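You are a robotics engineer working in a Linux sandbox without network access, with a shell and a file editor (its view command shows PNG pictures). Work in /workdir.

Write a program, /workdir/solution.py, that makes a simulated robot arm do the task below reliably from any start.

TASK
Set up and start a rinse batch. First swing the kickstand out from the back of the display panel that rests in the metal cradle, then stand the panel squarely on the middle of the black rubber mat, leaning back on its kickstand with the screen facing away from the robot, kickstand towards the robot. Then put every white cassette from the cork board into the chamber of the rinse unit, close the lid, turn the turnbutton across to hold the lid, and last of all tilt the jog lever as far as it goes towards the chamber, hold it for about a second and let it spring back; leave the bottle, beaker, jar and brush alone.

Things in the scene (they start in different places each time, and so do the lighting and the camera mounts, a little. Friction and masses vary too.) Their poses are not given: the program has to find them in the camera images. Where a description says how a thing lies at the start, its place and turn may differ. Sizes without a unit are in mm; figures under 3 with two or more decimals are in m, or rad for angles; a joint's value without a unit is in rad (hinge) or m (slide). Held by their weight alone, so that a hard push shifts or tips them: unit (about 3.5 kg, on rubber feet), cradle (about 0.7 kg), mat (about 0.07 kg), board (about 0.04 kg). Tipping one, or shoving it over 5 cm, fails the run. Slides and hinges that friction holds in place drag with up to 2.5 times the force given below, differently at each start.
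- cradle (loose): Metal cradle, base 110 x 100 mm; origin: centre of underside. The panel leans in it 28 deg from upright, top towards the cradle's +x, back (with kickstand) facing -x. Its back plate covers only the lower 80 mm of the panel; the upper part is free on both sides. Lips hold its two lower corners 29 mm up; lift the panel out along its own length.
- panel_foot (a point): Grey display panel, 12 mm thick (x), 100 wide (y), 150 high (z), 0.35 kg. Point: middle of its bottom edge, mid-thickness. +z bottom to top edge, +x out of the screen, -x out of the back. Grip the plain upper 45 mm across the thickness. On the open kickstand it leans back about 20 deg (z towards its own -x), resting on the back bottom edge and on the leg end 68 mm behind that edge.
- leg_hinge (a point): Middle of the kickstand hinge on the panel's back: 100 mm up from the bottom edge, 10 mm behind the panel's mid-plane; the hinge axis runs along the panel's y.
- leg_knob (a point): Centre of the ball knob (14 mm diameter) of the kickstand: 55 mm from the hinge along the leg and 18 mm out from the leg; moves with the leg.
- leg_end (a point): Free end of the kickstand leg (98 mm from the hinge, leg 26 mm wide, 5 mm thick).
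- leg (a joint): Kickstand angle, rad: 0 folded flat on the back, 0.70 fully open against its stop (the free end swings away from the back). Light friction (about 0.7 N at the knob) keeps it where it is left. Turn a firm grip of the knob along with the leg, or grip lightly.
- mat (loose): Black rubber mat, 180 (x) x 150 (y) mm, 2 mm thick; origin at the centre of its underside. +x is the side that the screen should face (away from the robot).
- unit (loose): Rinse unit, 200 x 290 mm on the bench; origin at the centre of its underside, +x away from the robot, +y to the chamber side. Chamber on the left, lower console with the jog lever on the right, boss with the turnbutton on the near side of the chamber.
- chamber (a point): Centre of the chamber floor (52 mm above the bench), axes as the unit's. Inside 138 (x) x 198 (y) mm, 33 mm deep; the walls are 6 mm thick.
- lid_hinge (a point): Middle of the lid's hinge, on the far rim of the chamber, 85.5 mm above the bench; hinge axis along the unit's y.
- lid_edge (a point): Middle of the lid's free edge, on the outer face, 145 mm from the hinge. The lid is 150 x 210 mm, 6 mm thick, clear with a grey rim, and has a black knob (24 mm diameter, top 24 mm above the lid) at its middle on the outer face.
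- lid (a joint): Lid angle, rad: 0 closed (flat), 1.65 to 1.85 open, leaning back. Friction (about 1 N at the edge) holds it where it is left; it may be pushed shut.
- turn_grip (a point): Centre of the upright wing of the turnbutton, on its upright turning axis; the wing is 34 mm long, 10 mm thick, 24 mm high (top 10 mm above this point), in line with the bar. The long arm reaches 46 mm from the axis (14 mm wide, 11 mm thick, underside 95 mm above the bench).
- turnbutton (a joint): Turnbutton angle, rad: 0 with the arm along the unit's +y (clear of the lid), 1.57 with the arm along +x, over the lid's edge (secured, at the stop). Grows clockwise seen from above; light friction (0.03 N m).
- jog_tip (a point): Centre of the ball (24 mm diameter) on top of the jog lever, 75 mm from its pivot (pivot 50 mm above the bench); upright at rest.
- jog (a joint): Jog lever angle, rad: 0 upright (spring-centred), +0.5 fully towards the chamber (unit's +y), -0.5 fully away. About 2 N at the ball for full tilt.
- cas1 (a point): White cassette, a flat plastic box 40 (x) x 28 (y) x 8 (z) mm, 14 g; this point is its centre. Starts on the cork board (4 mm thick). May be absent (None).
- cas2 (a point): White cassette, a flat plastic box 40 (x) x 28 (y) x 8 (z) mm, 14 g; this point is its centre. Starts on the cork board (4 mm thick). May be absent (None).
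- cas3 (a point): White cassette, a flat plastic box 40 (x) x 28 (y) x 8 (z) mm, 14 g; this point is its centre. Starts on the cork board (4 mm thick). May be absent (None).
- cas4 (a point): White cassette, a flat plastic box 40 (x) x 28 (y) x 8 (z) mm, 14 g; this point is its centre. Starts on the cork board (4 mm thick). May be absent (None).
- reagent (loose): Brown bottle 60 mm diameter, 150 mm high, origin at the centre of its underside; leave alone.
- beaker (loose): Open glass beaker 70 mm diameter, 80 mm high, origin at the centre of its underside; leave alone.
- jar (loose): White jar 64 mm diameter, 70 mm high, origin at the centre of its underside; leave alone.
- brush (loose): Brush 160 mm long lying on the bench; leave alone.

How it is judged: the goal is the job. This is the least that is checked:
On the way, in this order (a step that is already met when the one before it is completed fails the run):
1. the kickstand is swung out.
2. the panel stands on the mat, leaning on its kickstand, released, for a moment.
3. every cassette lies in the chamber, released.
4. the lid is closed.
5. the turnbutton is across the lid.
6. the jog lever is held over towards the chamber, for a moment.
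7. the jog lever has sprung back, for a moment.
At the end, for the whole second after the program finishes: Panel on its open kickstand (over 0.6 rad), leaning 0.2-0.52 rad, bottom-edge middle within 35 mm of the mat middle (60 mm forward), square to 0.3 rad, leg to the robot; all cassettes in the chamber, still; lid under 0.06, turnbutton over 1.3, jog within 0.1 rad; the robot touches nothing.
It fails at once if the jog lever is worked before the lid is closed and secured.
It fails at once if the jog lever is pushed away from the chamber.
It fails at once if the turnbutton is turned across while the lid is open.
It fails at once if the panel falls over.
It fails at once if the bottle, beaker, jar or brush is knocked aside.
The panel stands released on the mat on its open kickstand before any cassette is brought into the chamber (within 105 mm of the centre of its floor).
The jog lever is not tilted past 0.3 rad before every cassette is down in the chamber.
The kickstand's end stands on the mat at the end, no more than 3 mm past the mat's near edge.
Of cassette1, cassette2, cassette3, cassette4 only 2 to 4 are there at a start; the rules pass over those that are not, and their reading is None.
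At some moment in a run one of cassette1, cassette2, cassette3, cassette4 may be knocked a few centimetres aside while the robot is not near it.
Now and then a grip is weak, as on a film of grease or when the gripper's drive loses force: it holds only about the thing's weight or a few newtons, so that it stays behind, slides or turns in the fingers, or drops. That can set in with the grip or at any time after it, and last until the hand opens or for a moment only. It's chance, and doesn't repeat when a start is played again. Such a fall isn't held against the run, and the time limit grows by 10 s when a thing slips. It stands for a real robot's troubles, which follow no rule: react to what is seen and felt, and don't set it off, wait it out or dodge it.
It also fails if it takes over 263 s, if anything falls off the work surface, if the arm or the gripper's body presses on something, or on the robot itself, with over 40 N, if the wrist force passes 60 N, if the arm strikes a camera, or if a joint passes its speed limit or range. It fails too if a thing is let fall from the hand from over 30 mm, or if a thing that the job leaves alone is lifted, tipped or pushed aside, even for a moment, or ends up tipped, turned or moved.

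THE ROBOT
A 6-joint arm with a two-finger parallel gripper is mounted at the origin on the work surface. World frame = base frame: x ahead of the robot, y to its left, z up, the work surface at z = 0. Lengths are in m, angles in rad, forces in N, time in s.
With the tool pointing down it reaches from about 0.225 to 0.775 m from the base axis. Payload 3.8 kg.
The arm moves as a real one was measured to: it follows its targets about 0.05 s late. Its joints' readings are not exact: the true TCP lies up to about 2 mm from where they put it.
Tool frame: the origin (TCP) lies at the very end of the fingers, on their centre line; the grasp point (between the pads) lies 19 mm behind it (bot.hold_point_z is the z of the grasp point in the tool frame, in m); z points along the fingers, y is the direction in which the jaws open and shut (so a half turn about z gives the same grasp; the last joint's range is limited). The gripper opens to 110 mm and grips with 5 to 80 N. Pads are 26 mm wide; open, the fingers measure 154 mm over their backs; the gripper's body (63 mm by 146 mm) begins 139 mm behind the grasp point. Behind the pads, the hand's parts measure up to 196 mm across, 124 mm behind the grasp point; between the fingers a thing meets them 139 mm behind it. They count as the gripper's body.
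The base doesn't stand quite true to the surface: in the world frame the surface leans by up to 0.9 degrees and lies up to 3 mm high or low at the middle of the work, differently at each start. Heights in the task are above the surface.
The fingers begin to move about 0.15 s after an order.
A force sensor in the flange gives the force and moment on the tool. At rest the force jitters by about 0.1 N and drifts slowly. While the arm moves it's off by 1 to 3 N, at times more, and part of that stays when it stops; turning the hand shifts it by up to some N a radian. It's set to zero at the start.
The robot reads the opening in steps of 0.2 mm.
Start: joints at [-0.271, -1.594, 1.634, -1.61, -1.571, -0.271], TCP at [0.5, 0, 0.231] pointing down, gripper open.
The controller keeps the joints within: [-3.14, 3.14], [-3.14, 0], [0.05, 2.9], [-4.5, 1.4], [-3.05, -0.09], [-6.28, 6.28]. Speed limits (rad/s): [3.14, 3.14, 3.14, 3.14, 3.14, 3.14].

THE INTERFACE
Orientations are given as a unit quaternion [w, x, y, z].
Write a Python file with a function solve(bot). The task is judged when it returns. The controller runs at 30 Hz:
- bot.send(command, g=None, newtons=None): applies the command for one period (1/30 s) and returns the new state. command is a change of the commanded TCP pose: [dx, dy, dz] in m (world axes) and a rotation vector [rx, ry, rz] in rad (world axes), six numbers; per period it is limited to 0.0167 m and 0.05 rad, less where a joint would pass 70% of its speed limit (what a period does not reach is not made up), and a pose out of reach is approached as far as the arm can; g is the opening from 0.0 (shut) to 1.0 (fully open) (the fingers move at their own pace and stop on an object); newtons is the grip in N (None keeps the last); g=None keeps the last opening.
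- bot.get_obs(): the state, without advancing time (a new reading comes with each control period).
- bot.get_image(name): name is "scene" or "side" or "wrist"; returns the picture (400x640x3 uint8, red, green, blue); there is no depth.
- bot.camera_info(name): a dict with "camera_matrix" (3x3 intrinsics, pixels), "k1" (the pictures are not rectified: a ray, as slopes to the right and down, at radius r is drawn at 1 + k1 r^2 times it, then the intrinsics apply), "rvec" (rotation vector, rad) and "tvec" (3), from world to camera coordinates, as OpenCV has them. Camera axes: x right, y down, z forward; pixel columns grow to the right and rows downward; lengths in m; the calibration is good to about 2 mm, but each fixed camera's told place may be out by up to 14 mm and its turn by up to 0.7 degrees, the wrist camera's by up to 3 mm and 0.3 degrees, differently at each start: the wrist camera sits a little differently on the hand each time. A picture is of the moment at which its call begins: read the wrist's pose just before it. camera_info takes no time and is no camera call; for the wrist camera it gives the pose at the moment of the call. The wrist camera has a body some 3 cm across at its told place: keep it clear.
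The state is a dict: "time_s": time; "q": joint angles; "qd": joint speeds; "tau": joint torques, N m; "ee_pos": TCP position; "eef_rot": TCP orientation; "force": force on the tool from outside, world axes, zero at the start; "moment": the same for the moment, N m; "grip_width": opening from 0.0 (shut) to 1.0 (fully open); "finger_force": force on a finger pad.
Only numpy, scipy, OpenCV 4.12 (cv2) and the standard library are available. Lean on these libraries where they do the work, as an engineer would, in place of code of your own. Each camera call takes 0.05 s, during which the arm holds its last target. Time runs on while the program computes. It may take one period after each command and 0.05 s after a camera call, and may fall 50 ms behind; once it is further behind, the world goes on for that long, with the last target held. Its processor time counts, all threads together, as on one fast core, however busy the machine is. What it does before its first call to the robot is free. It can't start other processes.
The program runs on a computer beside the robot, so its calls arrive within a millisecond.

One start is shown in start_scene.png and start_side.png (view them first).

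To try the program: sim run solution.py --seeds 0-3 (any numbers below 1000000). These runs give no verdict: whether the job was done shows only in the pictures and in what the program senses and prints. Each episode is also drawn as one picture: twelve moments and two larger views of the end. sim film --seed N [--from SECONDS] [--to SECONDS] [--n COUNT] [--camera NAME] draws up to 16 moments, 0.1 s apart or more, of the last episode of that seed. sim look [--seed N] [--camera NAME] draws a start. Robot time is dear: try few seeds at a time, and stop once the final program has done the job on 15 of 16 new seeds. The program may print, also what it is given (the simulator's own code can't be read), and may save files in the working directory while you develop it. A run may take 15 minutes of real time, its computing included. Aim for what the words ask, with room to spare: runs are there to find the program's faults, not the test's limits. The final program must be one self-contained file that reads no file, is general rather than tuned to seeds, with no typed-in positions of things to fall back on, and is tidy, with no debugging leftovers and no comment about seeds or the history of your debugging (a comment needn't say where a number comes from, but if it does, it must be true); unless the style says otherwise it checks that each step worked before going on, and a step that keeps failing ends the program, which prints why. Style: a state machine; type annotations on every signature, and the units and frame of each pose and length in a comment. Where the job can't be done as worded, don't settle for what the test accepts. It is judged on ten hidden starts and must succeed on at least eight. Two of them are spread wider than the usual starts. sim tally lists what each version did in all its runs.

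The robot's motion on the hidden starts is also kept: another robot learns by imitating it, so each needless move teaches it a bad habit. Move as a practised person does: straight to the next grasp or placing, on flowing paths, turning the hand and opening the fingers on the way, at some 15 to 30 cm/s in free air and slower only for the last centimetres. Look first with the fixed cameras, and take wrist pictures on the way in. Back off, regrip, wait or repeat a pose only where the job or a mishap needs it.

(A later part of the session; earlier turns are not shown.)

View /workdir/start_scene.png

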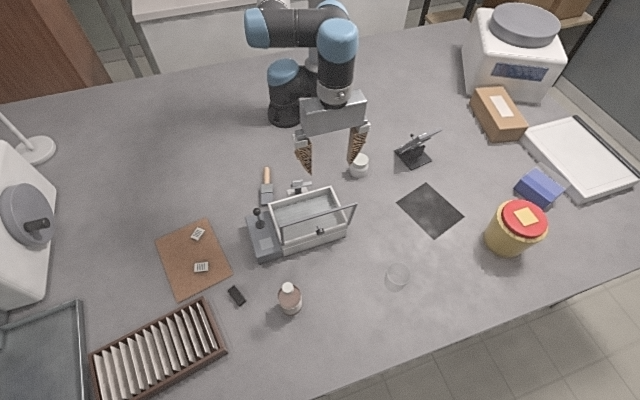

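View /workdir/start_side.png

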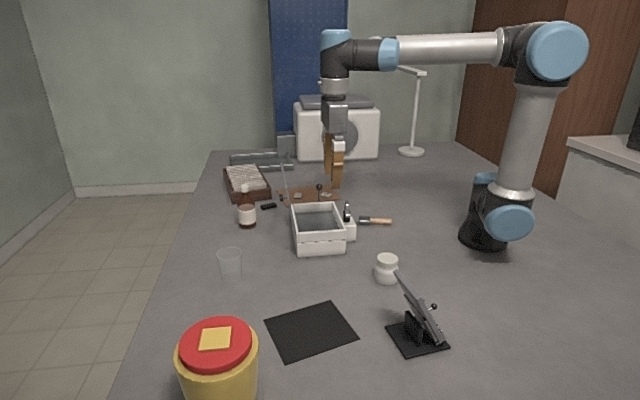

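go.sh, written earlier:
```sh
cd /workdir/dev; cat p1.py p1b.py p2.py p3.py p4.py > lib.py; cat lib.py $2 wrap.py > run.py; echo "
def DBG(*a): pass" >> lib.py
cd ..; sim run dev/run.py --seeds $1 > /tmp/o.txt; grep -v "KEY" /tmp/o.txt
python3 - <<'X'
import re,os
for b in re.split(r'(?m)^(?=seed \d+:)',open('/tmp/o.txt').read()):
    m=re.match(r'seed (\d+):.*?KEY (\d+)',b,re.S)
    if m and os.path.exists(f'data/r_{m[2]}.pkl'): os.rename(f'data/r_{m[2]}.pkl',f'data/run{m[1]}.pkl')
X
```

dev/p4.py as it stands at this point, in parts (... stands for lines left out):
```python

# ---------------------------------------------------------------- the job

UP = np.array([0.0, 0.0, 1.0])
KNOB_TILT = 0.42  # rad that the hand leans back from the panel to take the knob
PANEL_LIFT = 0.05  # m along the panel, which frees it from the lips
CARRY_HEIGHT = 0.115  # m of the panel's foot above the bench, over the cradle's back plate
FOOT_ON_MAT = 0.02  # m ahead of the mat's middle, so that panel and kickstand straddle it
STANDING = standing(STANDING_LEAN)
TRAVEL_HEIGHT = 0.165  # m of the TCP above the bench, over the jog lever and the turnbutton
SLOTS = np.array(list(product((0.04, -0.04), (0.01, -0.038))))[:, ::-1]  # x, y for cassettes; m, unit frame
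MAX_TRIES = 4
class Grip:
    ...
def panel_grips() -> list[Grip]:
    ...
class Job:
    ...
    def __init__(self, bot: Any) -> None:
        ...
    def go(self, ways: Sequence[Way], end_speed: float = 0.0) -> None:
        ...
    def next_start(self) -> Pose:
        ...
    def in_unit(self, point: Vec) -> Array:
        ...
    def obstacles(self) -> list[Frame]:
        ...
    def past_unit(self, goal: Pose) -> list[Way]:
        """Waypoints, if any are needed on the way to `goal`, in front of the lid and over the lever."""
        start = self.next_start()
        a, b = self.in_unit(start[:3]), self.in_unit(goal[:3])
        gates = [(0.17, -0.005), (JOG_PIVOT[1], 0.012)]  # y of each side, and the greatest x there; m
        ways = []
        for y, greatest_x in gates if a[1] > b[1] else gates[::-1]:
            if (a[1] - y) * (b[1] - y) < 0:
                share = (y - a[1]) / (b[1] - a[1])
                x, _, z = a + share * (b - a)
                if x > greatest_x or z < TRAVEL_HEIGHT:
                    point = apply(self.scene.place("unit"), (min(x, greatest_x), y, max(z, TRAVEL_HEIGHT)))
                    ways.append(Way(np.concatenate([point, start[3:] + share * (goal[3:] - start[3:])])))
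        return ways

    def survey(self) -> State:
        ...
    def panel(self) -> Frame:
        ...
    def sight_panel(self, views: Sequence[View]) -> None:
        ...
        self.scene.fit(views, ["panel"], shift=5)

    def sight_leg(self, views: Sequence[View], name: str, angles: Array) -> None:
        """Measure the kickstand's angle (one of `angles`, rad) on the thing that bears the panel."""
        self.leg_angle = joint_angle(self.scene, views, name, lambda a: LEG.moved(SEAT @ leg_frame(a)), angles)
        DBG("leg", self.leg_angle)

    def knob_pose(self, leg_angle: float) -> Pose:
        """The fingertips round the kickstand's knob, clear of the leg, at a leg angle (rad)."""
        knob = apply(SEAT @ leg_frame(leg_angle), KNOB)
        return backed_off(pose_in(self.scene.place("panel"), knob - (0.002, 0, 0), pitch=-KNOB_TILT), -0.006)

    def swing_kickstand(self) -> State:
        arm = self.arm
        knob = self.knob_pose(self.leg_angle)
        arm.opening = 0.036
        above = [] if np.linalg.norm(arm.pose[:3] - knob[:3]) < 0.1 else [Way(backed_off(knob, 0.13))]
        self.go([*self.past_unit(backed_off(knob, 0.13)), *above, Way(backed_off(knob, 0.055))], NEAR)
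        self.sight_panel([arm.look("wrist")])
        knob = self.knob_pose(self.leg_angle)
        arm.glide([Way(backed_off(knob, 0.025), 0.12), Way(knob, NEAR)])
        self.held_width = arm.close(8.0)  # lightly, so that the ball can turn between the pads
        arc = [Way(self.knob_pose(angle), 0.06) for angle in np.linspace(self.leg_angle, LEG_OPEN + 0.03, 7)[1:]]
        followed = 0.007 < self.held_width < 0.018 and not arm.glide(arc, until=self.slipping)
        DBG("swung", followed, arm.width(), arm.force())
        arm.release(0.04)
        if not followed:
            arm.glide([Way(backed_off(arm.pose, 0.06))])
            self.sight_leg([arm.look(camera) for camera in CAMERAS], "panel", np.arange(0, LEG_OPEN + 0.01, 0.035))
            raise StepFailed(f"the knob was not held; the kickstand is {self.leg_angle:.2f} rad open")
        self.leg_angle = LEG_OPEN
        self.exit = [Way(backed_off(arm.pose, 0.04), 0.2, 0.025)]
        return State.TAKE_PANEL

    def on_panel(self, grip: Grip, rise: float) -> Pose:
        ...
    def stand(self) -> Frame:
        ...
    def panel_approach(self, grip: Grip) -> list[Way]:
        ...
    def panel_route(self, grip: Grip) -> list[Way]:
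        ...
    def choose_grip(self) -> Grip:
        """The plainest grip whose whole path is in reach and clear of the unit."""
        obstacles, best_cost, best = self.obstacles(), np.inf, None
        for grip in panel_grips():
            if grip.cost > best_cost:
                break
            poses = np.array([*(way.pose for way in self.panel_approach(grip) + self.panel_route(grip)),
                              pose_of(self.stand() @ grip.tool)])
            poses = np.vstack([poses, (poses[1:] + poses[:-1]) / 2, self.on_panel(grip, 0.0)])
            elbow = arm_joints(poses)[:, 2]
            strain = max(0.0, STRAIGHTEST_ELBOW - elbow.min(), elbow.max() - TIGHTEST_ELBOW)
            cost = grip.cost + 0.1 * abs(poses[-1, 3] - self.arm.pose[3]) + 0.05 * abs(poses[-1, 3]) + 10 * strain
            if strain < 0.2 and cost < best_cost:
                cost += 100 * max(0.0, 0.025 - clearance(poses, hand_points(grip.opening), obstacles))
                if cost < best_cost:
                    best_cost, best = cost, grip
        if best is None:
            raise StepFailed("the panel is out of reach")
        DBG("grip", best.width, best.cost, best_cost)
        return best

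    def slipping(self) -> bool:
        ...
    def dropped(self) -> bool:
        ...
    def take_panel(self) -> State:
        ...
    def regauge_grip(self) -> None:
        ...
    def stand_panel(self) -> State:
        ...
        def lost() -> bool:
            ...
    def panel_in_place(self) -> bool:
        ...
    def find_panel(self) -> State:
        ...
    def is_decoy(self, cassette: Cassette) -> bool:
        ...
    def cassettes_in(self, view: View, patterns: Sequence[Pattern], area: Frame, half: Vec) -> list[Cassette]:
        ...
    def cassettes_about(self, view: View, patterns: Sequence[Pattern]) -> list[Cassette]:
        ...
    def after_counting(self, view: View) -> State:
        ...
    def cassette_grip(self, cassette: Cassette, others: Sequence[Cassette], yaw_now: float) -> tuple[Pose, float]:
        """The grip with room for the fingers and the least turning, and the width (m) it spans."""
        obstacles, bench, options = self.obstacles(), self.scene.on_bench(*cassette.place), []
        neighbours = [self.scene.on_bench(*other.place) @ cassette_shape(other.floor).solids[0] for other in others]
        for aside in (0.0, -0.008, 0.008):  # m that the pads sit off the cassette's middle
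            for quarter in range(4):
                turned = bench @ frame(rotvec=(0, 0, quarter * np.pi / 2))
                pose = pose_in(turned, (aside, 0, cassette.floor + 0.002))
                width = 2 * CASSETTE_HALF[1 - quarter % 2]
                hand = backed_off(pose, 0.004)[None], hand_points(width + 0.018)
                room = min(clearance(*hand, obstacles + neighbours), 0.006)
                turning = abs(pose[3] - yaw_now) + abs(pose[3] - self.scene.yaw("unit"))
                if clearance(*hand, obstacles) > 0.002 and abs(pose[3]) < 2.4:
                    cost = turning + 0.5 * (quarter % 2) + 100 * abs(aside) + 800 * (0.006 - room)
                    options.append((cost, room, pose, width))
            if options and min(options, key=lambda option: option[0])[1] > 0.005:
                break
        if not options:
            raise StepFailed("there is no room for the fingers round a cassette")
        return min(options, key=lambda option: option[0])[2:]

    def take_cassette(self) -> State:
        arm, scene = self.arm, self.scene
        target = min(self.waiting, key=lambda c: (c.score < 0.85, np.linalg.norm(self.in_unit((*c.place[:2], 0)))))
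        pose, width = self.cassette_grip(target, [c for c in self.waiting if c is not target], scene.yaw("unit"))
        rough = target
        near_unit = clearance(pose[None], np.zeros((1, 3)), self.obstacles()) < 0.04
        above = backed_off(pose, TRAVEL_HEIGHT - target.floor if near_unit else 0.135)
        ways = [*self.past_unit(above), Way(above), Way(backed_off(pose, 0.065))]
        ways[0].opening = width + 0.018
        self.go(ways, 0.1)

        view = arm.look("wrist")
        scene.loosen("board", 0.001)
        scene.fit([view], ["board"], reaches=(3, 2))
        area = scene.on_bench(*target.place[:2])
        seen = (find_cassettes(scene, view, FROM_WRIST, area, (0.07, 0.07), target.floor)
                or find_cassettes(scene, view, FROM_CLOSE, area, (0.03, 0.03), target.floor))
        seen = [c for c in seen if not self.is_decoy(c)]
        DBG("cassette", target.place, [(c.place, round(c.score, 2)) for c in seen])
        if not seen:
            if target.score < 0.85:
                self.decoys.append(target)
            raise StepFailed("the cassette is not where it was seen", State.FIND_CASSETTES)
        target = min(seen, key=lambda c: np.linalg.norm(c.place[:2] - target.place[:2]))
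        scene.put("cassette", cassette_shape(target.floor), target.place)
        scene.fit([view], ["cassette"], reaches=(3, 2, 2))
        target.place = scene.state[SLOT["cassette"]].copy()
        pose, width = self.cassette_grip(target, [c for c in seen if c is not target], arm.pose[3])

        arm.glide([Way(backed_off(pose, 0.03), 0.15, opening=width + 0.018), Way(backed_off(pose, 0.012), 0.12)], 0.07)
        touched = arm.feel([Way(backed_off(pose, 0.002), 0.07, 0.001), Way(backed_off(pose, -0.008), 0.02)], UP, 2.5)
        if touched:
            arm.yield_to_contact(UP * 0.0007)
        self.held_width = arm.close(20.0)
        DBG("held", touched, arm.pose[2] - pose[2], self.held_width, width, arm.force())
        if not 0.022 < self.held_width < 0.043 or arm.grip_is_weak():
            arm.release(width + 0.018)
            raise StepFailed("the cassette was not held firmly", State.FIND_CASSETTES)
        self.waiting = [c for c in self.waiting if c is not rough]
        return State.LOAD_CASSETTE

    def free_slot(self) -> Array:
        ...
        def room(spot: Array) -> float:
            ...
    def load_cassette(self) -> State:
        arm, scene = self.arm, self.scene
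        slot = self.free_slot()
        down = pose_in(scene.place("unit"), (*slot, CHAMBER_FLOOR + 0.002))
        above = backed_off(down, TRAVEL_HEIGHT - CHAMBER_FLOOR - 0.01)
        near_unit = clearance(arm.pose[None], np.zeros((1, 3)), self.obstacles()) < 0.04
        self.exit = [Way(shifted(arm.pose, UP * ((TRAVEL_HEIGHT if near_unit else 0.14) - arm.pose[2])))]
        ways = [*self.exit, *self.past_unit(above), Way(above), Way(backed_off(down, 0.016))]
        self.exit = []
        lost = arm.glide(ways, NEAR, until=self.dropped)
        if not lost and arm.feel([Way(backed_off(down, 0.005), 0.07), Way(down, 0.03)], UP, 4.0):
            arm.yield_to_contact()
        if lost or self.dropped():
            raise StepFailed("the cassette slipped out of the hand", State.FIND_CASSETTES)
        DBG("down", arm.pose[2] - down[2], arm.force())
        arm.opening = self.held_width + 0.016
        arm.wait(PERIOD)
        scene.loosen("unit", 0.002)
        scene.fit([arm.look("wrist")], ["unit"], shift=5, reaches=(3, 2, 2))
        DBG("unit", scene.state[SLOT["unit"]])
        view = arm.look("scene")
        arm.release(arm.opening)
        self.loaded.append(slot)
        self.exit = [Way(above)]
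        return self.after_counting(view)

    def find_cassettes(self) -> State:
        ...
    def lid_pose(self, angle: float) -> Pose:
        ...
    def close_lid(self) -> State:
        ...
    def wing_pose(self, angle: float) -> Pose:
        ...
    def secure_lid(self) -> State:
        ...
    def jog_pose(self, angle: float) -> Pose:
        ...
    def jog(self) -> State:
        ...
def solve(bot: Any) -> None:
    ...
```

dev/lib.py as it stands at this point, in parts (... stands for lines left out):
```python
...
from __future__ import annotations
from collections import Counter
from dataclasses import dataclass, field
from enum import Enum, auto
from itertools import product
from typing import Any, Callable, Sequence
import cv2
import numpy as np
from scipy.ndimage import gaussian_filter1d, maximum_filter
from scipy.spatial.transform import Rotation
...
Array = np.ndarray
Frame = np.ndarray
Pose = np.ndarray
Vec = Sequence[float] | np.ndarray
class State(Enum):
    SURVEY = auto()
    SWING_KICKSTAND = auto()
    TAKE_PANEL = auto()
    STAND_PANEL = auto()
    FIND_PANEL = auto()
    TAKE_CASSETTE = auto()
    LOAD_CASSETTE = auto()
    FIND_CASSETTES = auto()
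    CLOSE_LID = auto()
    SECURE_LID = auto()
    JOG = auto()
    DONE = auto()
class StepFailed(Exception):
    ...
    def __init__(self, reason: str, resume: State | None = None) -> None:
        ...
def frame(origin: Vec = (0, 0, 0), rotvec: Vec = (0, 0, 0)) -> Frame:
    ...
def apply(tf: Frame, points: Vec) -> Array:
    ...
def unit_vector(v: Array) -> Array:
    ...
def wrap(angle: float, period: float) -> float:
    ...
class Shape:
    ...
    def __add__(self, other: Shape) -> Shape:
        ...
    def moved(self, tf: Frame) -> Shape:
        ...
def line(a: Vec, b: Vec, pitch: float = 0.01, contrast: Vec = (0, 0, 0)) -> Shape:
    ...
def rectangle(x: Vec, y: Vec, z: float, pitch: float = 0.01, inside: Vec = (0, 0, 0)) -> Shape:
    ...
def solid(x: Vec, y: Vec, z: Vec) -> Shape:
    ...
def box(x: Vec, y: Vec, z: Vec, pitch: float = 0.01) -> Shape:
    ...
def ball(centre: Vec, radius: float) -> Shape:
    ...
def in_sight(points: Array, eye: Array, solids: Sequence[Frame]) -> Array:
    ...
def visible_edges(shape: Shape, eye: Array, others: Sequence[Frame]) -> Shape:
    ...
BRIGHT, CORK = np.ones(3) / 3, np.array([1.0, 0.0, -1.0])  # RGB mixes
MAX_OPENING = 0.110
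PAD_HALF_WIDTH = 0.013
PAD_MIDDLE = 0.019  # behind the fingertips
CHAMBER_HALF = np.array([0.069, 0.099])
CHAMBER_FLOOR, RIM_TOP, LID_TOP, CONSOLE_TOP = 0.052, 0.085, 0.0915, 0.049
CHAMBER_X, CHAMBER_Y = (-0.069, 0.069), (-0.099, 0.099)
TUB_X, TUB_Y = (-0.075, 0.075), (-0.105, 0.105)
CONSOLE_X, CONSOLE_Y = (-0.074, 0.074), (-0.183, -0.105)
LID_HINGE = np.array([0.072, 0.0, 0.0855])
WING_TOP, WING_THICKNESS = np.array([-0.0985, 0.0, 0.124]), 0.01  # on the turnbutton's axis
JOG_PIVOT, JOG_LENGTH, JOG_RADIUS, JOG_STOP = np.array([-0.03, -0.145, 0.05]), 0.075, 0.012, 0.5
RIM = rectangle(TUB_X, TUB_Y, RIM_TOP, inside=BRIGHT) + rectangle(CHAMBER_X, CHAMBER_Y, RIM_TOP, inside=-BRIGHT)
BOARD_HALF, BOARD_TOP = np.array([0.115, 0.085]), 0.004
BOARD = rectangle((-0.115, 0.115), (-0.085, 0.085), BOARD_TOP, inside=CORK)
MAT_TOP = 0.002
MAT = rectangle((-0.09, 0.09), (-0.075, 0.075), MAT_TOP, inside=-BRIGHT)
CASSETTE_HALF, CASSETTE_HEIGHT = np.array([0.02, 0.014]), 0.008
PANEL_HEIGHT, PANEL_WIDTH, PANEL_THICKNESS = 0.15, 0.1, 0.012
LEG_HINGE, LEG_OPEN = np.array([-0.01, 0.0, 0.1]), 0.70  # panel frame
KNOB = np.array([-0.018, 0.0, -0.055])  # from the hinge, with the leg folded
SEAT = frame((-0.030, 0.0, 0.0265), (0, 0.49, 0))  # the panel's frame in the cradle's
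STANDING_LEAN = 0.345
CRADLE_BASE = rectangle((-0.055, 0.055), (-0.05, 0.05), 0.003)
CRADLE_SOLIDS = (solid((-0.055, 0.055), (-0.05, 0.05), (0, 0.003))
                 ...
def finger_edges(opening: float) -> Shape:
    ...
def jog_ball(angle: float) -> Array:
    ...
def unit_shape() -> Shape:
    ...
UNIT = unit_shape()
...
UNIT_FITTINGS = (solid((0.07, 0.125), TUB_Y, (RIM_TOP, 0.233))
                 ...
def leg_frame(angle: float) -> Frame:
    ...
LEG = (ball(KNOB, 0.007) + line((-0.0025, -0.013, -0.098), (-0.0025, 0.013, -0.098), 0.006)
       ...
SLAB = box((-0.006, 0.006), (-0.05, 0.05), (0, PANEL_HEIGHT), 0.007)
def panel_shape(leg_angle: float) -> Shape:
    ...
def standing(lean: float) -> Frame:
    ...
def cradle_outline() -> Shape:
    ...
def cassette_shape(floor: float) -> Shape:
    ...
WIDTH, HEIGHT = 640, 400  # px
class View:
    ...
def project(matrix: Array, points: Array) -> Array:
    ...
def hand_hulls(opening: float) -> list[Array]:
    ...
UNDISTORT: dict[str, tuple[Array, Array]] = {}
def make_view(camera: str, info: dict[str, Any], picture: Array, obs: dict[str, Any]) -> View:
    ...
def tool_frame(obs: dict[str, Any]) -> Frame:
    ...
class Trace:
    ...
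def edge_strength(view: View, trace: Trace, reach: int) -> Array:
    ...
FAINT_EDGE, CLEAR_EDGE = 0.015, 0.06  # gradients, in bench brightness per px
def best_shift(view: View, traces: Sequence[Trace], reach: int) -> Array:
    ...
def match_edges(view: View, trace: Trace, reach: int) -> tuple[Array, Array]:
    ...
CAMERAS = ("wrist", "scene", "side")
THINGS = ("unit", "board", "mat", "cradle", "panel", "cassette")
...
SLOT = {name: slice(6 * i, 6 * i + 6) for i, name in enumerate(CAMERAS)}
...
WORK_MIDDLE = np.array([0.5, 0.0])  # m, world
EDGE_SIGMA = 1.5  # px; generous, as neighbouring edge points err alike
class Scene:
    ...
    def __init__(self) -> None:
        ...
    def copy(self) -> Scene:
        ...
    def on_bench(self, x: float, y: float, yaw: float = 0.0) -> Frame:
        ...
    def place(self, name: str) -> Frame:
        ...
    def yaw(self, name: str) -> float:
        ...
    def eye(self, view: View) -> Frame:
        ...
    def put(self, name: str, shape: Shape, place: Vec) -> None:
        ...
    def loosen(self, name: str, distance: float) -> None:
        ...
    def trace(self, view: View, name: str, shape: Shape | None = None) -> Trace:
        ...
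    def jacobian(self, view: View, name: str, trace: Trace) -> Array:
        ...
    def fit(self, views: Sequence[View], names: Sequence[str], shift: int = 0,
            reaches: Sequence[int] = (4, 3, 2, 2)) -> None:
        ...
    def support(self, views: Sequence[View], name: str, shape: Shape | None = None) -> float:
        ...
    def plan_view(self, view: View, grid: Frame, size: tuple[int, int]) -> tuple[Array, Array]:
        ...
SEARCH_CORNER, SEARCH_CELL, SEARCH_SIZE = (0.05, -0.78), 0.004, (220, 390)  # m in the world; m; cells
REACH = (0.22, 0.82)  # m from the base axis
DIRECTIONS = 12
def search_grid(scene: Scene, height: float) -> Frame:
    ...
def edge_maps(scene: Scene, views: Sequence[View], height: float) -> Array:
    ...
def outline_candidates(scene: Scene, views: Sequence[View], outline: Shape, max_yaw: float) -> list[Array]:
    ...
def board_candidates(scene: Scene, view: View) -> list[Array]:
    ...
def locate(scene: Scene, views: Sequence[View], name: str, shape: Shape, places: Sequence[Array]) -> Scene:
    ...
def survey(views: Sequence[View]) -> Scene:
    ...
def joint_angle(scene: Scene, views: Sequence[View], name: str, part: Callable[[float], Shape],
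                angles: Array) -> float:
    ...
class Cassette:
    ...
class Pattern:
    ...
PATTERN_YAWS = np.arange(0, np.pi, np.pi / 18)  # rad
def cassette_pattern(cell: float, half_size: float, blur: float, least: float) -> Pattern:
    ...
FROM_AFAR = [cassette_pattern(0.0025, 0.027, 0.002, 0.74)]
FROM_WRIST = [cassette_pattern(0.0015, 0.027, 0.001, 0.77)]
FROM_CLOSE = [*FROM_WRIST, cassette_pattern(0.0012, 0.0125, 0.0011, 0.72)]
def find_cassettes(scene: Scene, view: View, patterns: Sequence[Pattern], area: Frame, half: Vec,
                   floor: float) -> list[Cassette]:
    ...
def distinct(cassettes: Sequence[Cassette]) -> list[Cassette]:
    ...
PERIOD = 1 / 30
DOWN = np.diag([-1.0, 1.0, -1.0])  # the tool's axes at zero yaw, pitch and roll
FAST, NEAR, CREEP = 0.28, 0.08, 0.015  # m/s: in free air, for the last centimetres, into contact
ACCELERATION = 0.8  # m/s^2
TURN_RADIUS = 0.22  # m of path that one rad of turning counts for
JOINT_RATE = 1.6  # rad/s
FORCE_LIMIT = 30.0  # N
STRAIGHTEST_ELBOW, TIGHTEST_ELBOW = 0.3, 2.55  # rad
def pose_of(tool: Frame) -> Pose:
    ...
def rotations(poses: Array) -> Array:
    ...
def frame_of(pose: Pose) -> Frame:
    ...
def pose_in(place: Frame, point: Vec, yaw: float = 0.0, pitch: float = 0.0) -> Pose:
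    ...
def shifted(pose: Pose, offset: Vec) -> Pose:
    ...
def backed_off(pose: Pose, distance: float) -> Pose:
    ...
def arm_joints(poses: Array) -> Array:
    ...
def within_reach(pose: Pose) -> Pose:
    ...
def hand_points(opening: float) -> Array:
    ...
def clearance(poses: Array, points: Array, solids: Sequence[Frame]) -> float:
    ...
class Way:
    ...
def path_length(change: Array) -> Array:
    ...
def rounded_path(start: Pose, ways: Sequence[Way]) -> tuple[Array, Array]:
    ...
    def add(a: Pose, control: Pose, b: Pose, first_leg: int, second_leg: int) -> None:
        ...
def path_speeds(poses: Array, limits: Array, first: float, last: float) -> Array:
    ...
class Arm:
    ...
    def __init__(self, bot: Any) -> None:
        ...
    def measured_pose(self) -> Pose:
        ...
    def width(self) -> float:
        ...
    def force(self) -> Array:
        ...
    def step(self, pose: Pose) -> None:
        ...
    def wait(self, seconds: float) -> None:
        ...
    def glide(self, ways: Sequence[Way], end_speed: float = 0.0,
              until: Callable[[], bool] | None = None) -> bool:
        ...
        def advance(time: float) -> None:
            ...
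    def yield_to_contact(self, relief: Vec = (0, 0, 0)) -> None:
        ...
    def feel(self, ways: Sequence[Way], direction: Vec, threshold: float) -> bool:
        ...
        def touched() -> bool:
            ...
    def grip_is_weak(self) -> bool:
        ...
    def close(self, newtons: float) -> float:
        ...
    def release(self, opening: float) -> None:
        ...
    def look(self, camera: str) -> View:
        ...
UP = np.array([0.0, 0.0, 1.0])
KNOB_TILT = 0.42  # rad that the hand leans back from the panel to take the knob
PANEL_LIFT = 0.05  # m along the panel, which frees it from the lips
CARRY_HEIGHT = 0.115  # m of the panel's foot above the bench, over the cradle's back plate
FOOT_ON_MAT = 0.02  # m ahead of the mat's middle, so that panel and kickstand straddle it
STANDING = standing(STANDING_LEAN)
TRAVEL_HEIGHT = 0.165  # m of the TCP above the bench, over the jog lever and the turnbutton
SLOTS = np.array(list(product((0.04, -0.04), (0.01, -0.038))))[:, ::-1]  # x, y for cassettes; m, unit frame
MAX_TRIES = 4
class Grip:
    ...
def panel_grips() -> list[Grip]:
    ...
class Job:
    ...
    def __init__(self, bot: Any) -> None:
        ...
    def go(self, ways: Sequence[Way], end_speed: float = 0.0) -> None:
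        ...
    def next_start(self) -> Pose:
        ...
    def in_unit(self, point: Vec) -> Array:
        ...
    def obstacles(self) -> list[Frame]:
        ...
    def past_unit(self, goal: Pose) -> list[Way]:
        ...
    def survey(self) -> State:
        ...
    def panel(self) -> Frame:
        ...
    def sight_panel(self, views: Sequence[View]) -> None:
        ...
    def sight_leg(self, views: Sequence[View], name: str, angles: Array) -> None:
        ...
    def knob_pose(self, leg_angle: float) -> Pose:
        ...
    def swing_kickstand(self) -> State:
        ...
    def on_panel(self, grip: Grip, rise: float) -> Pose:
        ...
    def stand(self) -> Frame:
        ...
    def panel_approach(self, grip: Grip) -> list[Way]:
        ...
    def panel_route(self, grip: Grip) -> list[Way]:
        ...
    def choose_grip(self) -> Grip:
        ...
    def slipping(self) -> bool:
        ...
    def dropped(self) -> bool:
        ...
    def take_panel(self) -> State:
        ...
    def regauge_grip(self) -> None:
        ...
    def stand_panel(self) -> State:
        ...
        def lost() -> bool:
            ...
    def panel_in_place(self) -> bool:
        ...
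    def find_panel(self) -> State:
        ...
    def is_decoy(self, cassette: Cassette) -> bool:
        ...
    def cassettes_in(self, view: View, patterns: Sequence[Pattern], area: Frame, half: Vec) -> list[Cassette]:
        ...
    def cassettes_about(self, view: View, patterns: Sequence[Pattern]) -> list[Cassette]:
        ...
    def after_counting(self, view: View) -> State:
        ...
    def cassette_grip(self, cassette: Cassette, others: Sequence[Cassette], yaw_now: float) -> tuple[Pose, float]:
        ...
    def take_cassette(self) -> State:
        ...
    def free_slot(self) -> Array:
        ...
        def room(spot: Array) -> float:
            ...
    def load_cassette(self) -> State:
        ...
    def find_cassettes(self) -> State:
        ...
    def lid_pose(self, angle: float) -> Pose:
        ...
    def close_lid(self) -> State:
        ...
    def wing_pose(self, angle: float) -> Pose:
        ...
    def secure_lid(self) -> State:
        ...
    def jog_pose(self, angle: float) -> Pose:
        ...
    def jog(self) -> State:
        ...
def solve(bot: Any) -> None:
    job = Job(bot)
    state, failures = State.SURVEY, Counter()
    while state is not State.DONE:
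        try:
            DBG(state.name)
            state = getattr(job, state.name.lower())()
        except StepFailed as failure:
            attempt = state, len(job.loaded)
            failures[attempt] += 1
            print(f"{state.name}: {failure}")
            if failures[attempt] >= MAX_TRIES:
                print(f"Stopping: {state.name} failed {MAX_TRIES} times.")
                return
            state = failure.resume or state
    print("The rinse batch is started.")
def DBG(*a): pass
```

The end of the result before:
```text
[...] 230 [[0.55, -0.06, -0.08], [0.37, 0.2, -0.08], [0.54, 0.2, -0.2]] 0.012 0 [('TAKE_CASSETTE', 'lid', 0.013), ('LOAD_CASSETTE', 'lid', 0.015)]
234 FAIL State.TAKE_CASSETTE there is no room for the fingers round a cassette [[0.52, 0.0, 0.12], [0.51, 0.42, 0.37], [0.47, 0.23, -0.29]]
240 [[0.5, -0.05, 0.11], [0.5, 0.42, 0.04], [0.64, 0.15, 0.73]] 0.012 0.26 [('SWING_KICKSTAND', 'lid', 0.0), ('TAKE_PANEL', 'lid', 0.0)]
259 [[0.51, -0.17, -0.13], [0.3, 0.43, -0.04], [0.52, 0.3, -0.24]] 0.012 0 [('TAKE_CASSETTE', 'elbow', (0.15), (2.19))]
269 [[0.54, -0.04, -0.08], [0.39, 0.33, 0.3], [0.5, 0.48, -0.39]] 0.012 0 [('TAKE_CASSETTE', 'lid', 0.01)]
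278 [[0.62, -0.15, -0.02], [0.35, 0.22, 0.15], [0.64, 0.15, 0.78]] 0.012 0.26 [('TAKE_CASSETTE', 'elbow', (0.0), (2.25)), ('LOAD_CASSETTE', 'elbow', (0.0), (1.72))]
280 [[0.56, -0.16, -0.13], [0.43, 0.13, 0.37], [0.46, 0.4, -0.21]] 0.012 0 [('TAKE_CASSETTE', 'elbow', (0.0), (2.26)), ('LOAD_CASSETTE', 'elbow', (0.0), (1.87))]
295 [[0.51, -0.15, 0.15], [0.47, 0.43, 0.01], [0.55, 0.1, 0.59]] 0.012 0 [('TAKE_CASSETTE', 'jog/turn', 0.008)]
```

```bash
cd /workdir/dev; python3 - <<'E'
s=open('p4.py').read()
s=s.replace("KNOB_TILT = 0.42  # rad that the hand leans back from the panel to take the knob\n","KNOB_TILTS = (0.42, 0.25, 0.08)  # rad that the hand may lean back from the panel to take the knob\n")
a=s.index("    def knob_pose");b=s.index("        self.held_width = arm.close(8.0)")
s=s[:a]+'''    def knob_pose(self, leg_angle: float, tilt: float) -> Pose:
        """The fingertips round the knob and clear of the leg, for a leg angle and a hand's tilt (rad)."""
        knob = apply(SEAT @ leg_frame(leg_angle), KNOB) - (0.006 - 0.01 * tilt, 0, 0)
        return backed_off(pose_in(self.scene.place("panel"), knob, pitch=-tilt), -0.006)

    def knob_room(self, tilt: float) -> float:
        """Room (m) between the unit and a hand that works the knob at this tilt (rad)."""
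        poses = [backed_off(self.knob_pose(a, tilt), d) for a in (0.0, LEG_OPEN) for d in (0.0, 0.05, 0.13)]
        return clearance(np.array(poses), hand_points(0.04), self.obstacles())

    def swing_kickstand(self) -> State:
        arm = self.arm
        tilt = max(KNOB_TILTS, key=lambda t: min(self.knob_room(t), 0.025))
        knob = self.knob_pose(self.leg_angle, tilt)
        above = backed_off(knob, 0.13)
        arm.opening = 0.036
        lead_in = [*self.past_unit(above), Way(above)] if np.linalg.norm(arm.pose[:3] - knob[:3]) > 0.1 else []
        self.go([*lead_in, Way(backed_off(knob, 0.055))], NEAR)
        self.sight_panel([arm.look("wrist")])
        knob = self.knob_pose(self.leg_angle, tilt)
        arm.glide([Way(backed_off(knob, 0.025), 0.12), Way(knob, NEAR)])
'''+s[b:]
s=s.replace("arc = [Way(self.knob_pose(angle), 0.06) for angle in","arc = [Way(self.knob_pose(a, tilt), 0.06) for a in")
s=s.replace('''        gates = [(0.17, -0.005), (JOG_PIVOT[1], 0.012)]  # y of each side, and the greatest x there; m''','''        left = np.clip(max(a[1], b[1]) - 0.005, 0.14, 0.17)
        gates = [(left, -0.005), (JOG_PIVOT[1], 0.012)]  # y of each side, and the greatest x there; m''')
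s=s.replace("100 * max(0.0, 0.025 - clearance","100 * max(0.0, 0.018 - clearance")
s=s.replace("pose = pose_in(turned, (aside, 0, cassette.floor + 0.002))","pose = within_reach(pose_in(turned, (aside, 0, cassette.floor + 0.002)))")
s=s.replace("above = backed_off(pose, TRAVEL_HEIGHT - target.floor if near_unit else 0.135)","above = self.lifted(pose)").replace('''        near_unit = clearance(pose[None], np.zeros((1, 3)), self.obstacles()) < 0.04
''','').replace("Way(above), Way(backed_off(pose, 0.065))]","Way(above), Way(within_reach(shifted(pose, UP * 0.065)))]")
s=s.replace('''        near_unit = clearance(arm.pose[None], np.zeros((1, 3)), self.obstacles()) < 0.04
        self.exit = [Way(shifted(arm.pose, UP * ((TRAVEL_HEIGHT if near_unit else 0.14) - arm.pose[2])))]
''','''        self.exit = [Way(self.lifted(arm.pose))]
''')
s=s.replace('''    def take_cassette(self)''','''    def lifted(self, pose: Pose) -> Pose:
        """The pose raised straight up to where the way to the chamber turns off."""
        near_unit = clearance(pose[None], np.zeros((1, 3)), self.obstacles()) < 0.08
        height = TRAVEL_HEIGHT if near_unit else 0.14
        return within_reach(shifted(pose, UP * (height - self.in_unit(pose[:3])[2])))

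    def take_cassette(self)''')
s=s.replace('''        target = min(self.waiting, key=lambda c: (c.score < 0.85, np.linalg.norm(self.in_unit((*c.place[:2], 0)))))
        pose, width = self.cassette_grip(target, [c for c in self.waiting if c is not target], scene.yaw("unit"))
        rough = target
''','''        target = min(self.waiting, key=lambda c: (c.score < 0.85, np.linalg.norm(self.in_unit((*c.place[:2], 0)))))
        others = [c for c in self.waiting if c is not target]
        pose, width = self.cassette_grip(target, others, scene.yaw("unit"))
''').replace("self.waiting = [c for c in self.waiting if c is not rough]","self.waiting = others")
open('p4.py','w').write(s)
E
cat p1.py p1b.py p2.py p3.py p4.py > lib.py;echo "def DBG(*a): pass" >> lib.py; OMP_NUM_THREADS=1 python3 syn.py | cut -c1-200; cd ..;  sh dev/go.sh 44,28,32,26 2>&1 | grep -v "^ *[0-9.]* [A-Z_]*$" | cut -c1-170
```

```text
6 [[0.65, -0.09, 0.13], [0.33, 0.46, 0.31], [0.67, 0.12, -0.23]] 0.1 1.35 [('TAKE_PANEL', 'lid', 0.013)]
14 FAIL State.TAKE_CASSETTE there is no room for the fingers round a cassette [[0.55, -0.12, -0.03], [0.5, 0.13, 0.24], [0.69, 0.11, 0.37]]
16 [[0.51, -0.06, 0.09], [0.33, 0.41, 0.24], [0.63, 0.16, 0.77]] 0.012 0.26 [('SWING_KICKSTAND', 'lid', 0.0), ('TAKE_PANEL', 'lid', 0.0)]
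39 [[0.57, -0.02, -0.12], [0.36, 0.2, 0.37], [0.58, 0.41, 0.34]] 0.1 0.95 [('STAND_PANEL', 'elbow', (0.42), (2.66))]
134 [[0.64, -0.03, 0.01], [0.6, 0.38, 0.0], [0.45, 0.34, -0.07]] 0.012 0 [('TAKE_CASSETTE', 'jog/turn', 0.014)]
147 [[0.49, -0.17, -0.14], [0.32, 0.49, 0.24], [0.46, 0.14, 0.63]] 0.012 0 [('TAKE_CASSETTE', 'lid', 0.0), ('LOAD_CASSETTE', 'lid', 0.013)]
148 [[0.59, -0.02, 0.08], [0.64, 0.19, 0.21], [0.57, 0.34, 0.8]] 0.012 0.52 [('TAKE_CASSETTE', 'jog/turn', 0.014)]
210 [[0.58, -0.06, 0.16], [0.49, 0.15, 0.01], [0.7, 0.15, 0.04]] 0.1 1.0499999999999998 [('SWING_KICKSTAND', 'lid', 0.014), ('TAKE_PANEL', 'lid', 0.01)]
222 [[0.62, 0.04, -0.05], [0.34, 0.27, 0.31], [0.62, 0.36, 0.61]] 0.1 1.0499999999999998 [('STAND_PANEL', 'elbow', (0.64), (2.68))]
226 [[0.61, -0.11, 0.02], [0.4, 0.12, -0.08], [0.65, 0.2, 0.37]] 0.1 0.95 [('STAND_PANEL', 'elbow', (0.59), (2.62))]
230 [[0.55, -0.06, -0.08], [0.37, 0.2, -0.08], [0.54, 0.2, -0.2]] 0.012 0 [('TAKE_CASSETTE', 'lid', 0.015), ('LOAD_CASSETTE', 'lid', 0.015)]
234 FAIL State.TAKE_CASSETTE there is no room for the fingers round a cassette [[0.52, 0.0, 0.12], [0.51, 0.42, 0.37], [0.47, 0.23, -0.29]]
240 [[0.5, -0.05, 0.11], [0.5, 0.42, 0.04], [0.64, 0.15, 0.73]] 0.012 0.26 [('SWING_KICKSTAND', 'lid', 0.002), ('TAKE_PANEL', 'lid', 0.004)]
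253 [[0.53, 0.01, -0.13], [0.56, 0.23, -0.0], [0.59, 0.44, -0.17]] 0.012 0.52 [('TAKE_CASSETTE', 'lid', 0.015)]
269 [[0.54, -0.04, -0.08], [0.39, 0.33, 0.3], [0.5, 0.48, -0.39]] 0.012 0 [('TAKE_CASSETTE', 'lid', 0.009)]
295 [[0.51, -0.15, 0.15], [0.47, 0.43, 0.01], [0.55, 0.1, 0.59]] 0.012 0 [('TAKE_CASSETTE', 'jog/turn', 0.008)]
seed 44: ran (38.98 s, 0.59 s of it while the program computed)
  peaks (forces smoothed over 0.04 s; joint_speed as a share of its limit): {'wrist_N': 11.6, 'joint_speed': 0.4}
  printed:
    0.7 leg 0.02
    0.7 total 2 [0.97, 0.95] [ 0.6172 -0.0518  0.1112  0.5136 -0.4009  0.2338  0.3794  0.3545  0.1109  0.6777  0.1779 -0.2463]
    3.9 swung True 0.0104 [ 1.8944 -0.8108 -2.1541]
    4.1 grip 0.1 1.35 1.4118
    5.3 panel [ 0.6785  0.1781 -0.2323]
    6.2 panel width 0.097 [-0.0794 -1.2114  0.8419]
    10.0 set down True False 0.0042 [-5.9147 -2.8843  5.5566]
    10.8 stands [0.5135454513788067, 0.5163434806803943] [ 0.0146 -0.0012] 0.0042
    10.8 waiting [0.96, 0.95]
    14.2 cassette [ 0.5766 -0.3654  1.1042] [(array([ 0.578 , -0.3652,  1.0473]), 0.93)]
    15.5 held True -0.003 0.0375 0.04 [ 0.5681 -0.5851  1.7394]
    18.2 down 0.0 [0.3995 0.2883 0.4179]
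    18.3 unit [ 0.6176 -0.0517  0.1097]
    18.4 waiting [0.95]
    20.8 cassette [ 0.4353 -0.4071  3.0244] [(array([ 0.4351, -0.4069,  0.0001]), 0.93)]
    22.0 held True -0.0017 0.0256 0.028 [-0.1931  0.2325  1.1832]
    24.9 down 0.0 [-0.4997 -0.8697 -0.2141]
    24.9 unit [ 0.6176 -0.0516  0.1119]
    25.1 waiting []
    29.8 lid True -0.0003 [-5.8608  0.2543 12.6825]
    31.3 wing 0.0089 [ 5.6002 -1.9301 -3.2696]
    32.8 turned 0.0087 [ 7.071  -1.3238 -2.8303] [-0.1549 -2.4403  0.0877]
    35.4 jog True -0.0028 [-0.5212 -6.5032  5.2673]
    36.4 held [-0.3065 -6.9638  5.6572] 3.0158
    37.5 jog back 0.0
    The rinse batch is started.
seed 28: ran (51.48 s, 0.56 s of it while the program computed)
  peaks (forces smoothed over 0.04 s; joint_speed as a share of its limit): {'wrist_N': 10.35, 'joint_speed': 0.52}
  printed:
    0.7 leg 0.02
    0.7 total 4 [0.98, 0.97, 0.97, 0.96, 0.79] [ 0.5308 -0.0206 -0.113   0.5112 -0.365   0.1534  0.5106  0.3964  0.2736  0.6524  0.2116  0.5917]
    4.0 swung True 0.0104 [ 1.2681  1.067  -1.1417]
    4.2 grip 0.012 0.52 0.6858
    6.0 panel [0.6526 0.213  0.6021]
    7.0 panel width 0.0098 [-1.6531  0.5713  4.8605]
    10.6 set down True False 0.0022 [-5.4117 -0.2394  4.9647]
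    11.4 stands [0.6705748703836764, 0.5390144594275986] [0.0184 0.0004] 0.0103
    11.4 waiting [0.97, 0.96, 0.96, 0.96]
    14.6 cassette [ 0.5715 -0.3308  1.0258] [(array([ 0.573 , -0.3323,  1.0472]), 0.97)]
    15.8 held True -0.0016 0.0375 0.04 [-0.5837 -0.2704  1.2862]
    18.5 down 0.0 [ 0.4274  0.1549 -0.4309]
    18.5 unit [ 0.5303 -0.02   -0.1152]
    18.7 waiting [0.97, 0.96, 0.94]
    20.8 cassette [ 0.4753 -0.3461  1.7262] [(array([ 0.4752, -0.3476,  1.7453]), 0.96)]
    22.0 held True -0.0011 0.0375 0.04 [-0.6191  0.6965  0.7304]
    24.7 down 0.0 [ 0.0047 -0.2598  0.7529]
    24.8 unit [ 0.5304 -0.0198 -0.1151]
    24.9 waiting [0.98, 0.97]
    27.3 cassette [ 0.5547 -0.4047  1.5492] [(array([ 0.5561, -0.4062,  1.5708]), 0.96)]
    28.5 held True -0.0005 0.0375 0.04 [0.4927 0.4341 0.8159]
    31.1 down 0.0 [-0.4181  0.3396  0.6915]
    31.1 unit [ 0.5305 -0.0195 -0.1167]
    31.3 waiting [0.92]
    33.6 cassette [ 0.4142 -0.4571  2.7719] [(array([ 0.4156, -0.4586,  2.7925]), 0.9)]
    34.7 held True -0.0005 0.0256 0.028 [-0.4435 -0.023   0.2648]
    37.5 down 0.0 [-0.1995  0.3826 -0.1613]
    37.6 unit [ 0.5305 -0.0196 -0.1164]
    37.7 waiting []
    42.3 lid True 0.001 [-2.9518  1.8921 12.5449]
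    43.9 wing 0.0087 [ 4.874   0.2732 -2.2454]
    45.4 turned 0.0087 [ 6.9224 -4.3635 -4.8245] [-1.5431 -2.4486  0.0112]
    48.0 jog True -0.0024 [-1.8989 -6.5667  5.11  ]
    49.0 held [-2.3143 -6.6913  5.4724] 3.3699
    50.0 jog back 0.0
    The rinse batch is started.
seed 32: ran (52.69 s, 0.57 s of it while the program computed)
  peaks (forces smoothed over 0.04 s; joint_speed as a share of its limit): {'wrist_N': 10.07, 'joint_speed': 0.55}
  printed:
    0.7 leg 0.08
    0.7 total 4 [0.95, 0.95, 0.94, 0.93] [ 0.5611  0.0055 -0.0489  0.4625 -0.394   0.2471  0.6181  0.2455  0.1615  0.5049  0.4543  0.5826]
    4.5 swung True 0.0104 [-0.5214 -1.0745 -1.7771]
    4.7 grip 0.1 0.95 0.9801
    6.1 panel [0.5019 0.4533 0.5947]
    7.1 panel width 0.0972 [1.1365 0.436  0.4368]
    10.8 set down True False -0.002 [-6.8203 -2.8254  7.4436]
    11.6 stands [0.7303330167738251, 0.5630908981590194] [ 0.017  -0.0006] -0.0004
    11.6 waiting [0.96, 0.94, 0.93, 0.93]
    14.4 cassette [ 0.4747 -0.3396  2.5161] [(array([ 0.4761, -0.3396,  2.618 ]), 0.9)]
    15.6 held True -0.0019 0.0256 0.028 [-1.185   0.3888  0.1537]
    18.4 down 0.0 [-0.1442 -0.3095 -0.0366]
    18.5 unit [ 0.561   0.0055 -0.0476]
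    18.6 waiting [0.97, 0.91, 0.91]
    21.0 cassette [ 0.4039 -0.3556  0.2471] [(array([ 0.4053, -0.3586,  0.3491]), 0.92)]
    22.3 held True -0.0017 0.0256 0.028 [-0.015  -0.4685  0.8495]
    25.1 down 0.0 [-0.3414 -0.3885  0.2287]
    25.2 unit [ 0.5613  0.0057 -0.0475]
    25.3 waiting [0.96, 0.93]
    27.8 cassette [ 0.5103 -0.4119  3.0384] [(array([ 0.5117, -0.4118,  2.9671]), 0.92)]
    29.0 held True -0.0029 0.0249 0.028 [0.1056 0.2125 2.3552]
    31.8 down 0.0 [ 0.2586 -0.6002  0.461 ]
    31.9 unit [ 0.5616  0.0059 -0.0483]
    32.0 waiting [0.94]
    34.5 cassette [ 0.4037 -0.4341  2.3405] [(array([ 0.4066, -0.4356,  2.2689]), 0.91)]
    35.7 held True -0.0012 0.0247 0.028 [-1.1083  0.8835  0.8827]
    38.6 down 0.0 [-0.5055 -0.1944  0.4043]
    38.7 unit [ 0.5616  0.0058 -0.0478]
    38.8 waiting []
    43.5 lid True 0.0001 [0.4068 0.9431 9.0076]
    45.0 wing 0.0087 [ 8.5775 -1.2023 -3.8818]
    46.5 turned 0.0087 [ 8.8072 -3.5074 -4.328 ] [-0.8909 -2.7439  0.0499]
    49.2 jog True -0.0033 [-1.8236 -6.5112  6.7767]
    50.2 held [-2.3351 -7.3164  7.5109] 3.4154
    51.2 jog back 0.0
    The rinse batch is started.
seed 26: ran (45.38 s, 0.55 s of it while the program computed)
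  peaks (forces smoothed over 0.04 s; joint_speed as a share of its limit): {'wrist_N': 12.77, 'joint_speed': 0.49}
  printed:
    0.7 leg 0.02
    0.7 total 3 [0.94, 0.94, 0.94, 0.85] [ 0.5791 -0.1119  0.0454  0.4492 -0.4228 -0.4819  0.6019  0.1097  0.0836  0.4545  0.4034 -0.023 ]
    4.6 swung True 0.0104 [ 1.1203 -0.8437 -1.3901]
    4.8 grip 0.012 0 0.2336
    6.8 panel [ 0.4548  0.4042 -0.0227]
    7.8 panel width 0.0098 [-4.0444  1.0207  7.1837]
    11.5 set down True False 0.0014 [-6.9697  0.3158  9.8686]
    12.3 stands [0.5883046324584378, 0.5631272220189802] [ 0.0179 -0.0014] -0.0037
    12.3 waiting [0.93, 0.92, 0.9]
    14.8 cassette [ 0.3926 -0.359   0.5657] [(array([ 0.3912, -0.3605,  0.5236]), 0.93)]
    16.0 held True 0.0001 0.0256 0.028 [-0.1913  0.2199  0.1297]
    18.6 down 0.0 [ 0.2641  0.4661 -1.0106]
    18.7 unit [ 0.5793 -0.1121  0.0446]
    18.8 waiting [0.94, 0.93]
    21.1 cassette [ 0.4056 -0.4382  1.2655] [(array([ 0.4612, -0.4832,  0.6981]), 0.92), (array([ 0.4057, -0.4382,  1.0472]), 0.91)]
    22.3 held True 0.0006 0.0375 0.04 [ 0.3895 -0.1738  0.1793]
    25.1 down 0.0 [-0.0462  0.3178 -0.6057]
    25.1 unit [ 0.5793 -0.1125  0.0489]
    25.3 waiting [0.94]
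    27.6 cassette [ 0.459  -0.4829  0.5693] [(array([ 0.4605, -0.4828,  0.6981]), 0.89)]
    28.7 held True 0.0007 0.0256 0.028 [0.3783 0.9466 0.4361]
    31.4 down 0.0 [ 0.3742  0.3115 -0.7101]
    31.5 unit [ 0.58   -0.1121  0.0498]
    31.6 waiting []
    36.2 lid True 0.0007 [-2.5688  2.0678 14.3055]
    37.7 wing 0.0087 [ 7.855  -0.7967 -4.3814]
    39.2 turned 0.0087 [ 5.8896  1.5982 -2.8223] [ 0.3424 -1.8383  0.0791]
    41.9 jog True -0.0033 [-0.5492 -5.3705  4.307 ]
    42.9 held [-0.524  -6.4466  4.5728] 2.9818
    43.9 jog back 0.0
    The rinse batch is started.
seed 26 drawn, picture: /workdir/pics/film_77_26.png
seed 28 drawn, picture: /workdir/pics/film_77_28.png
seed 32 drawn, picture: /workdir/pics/film_77_32.png
seed 44 drawn, picture: /workdir/pics/film_77_44.png
4 run
```

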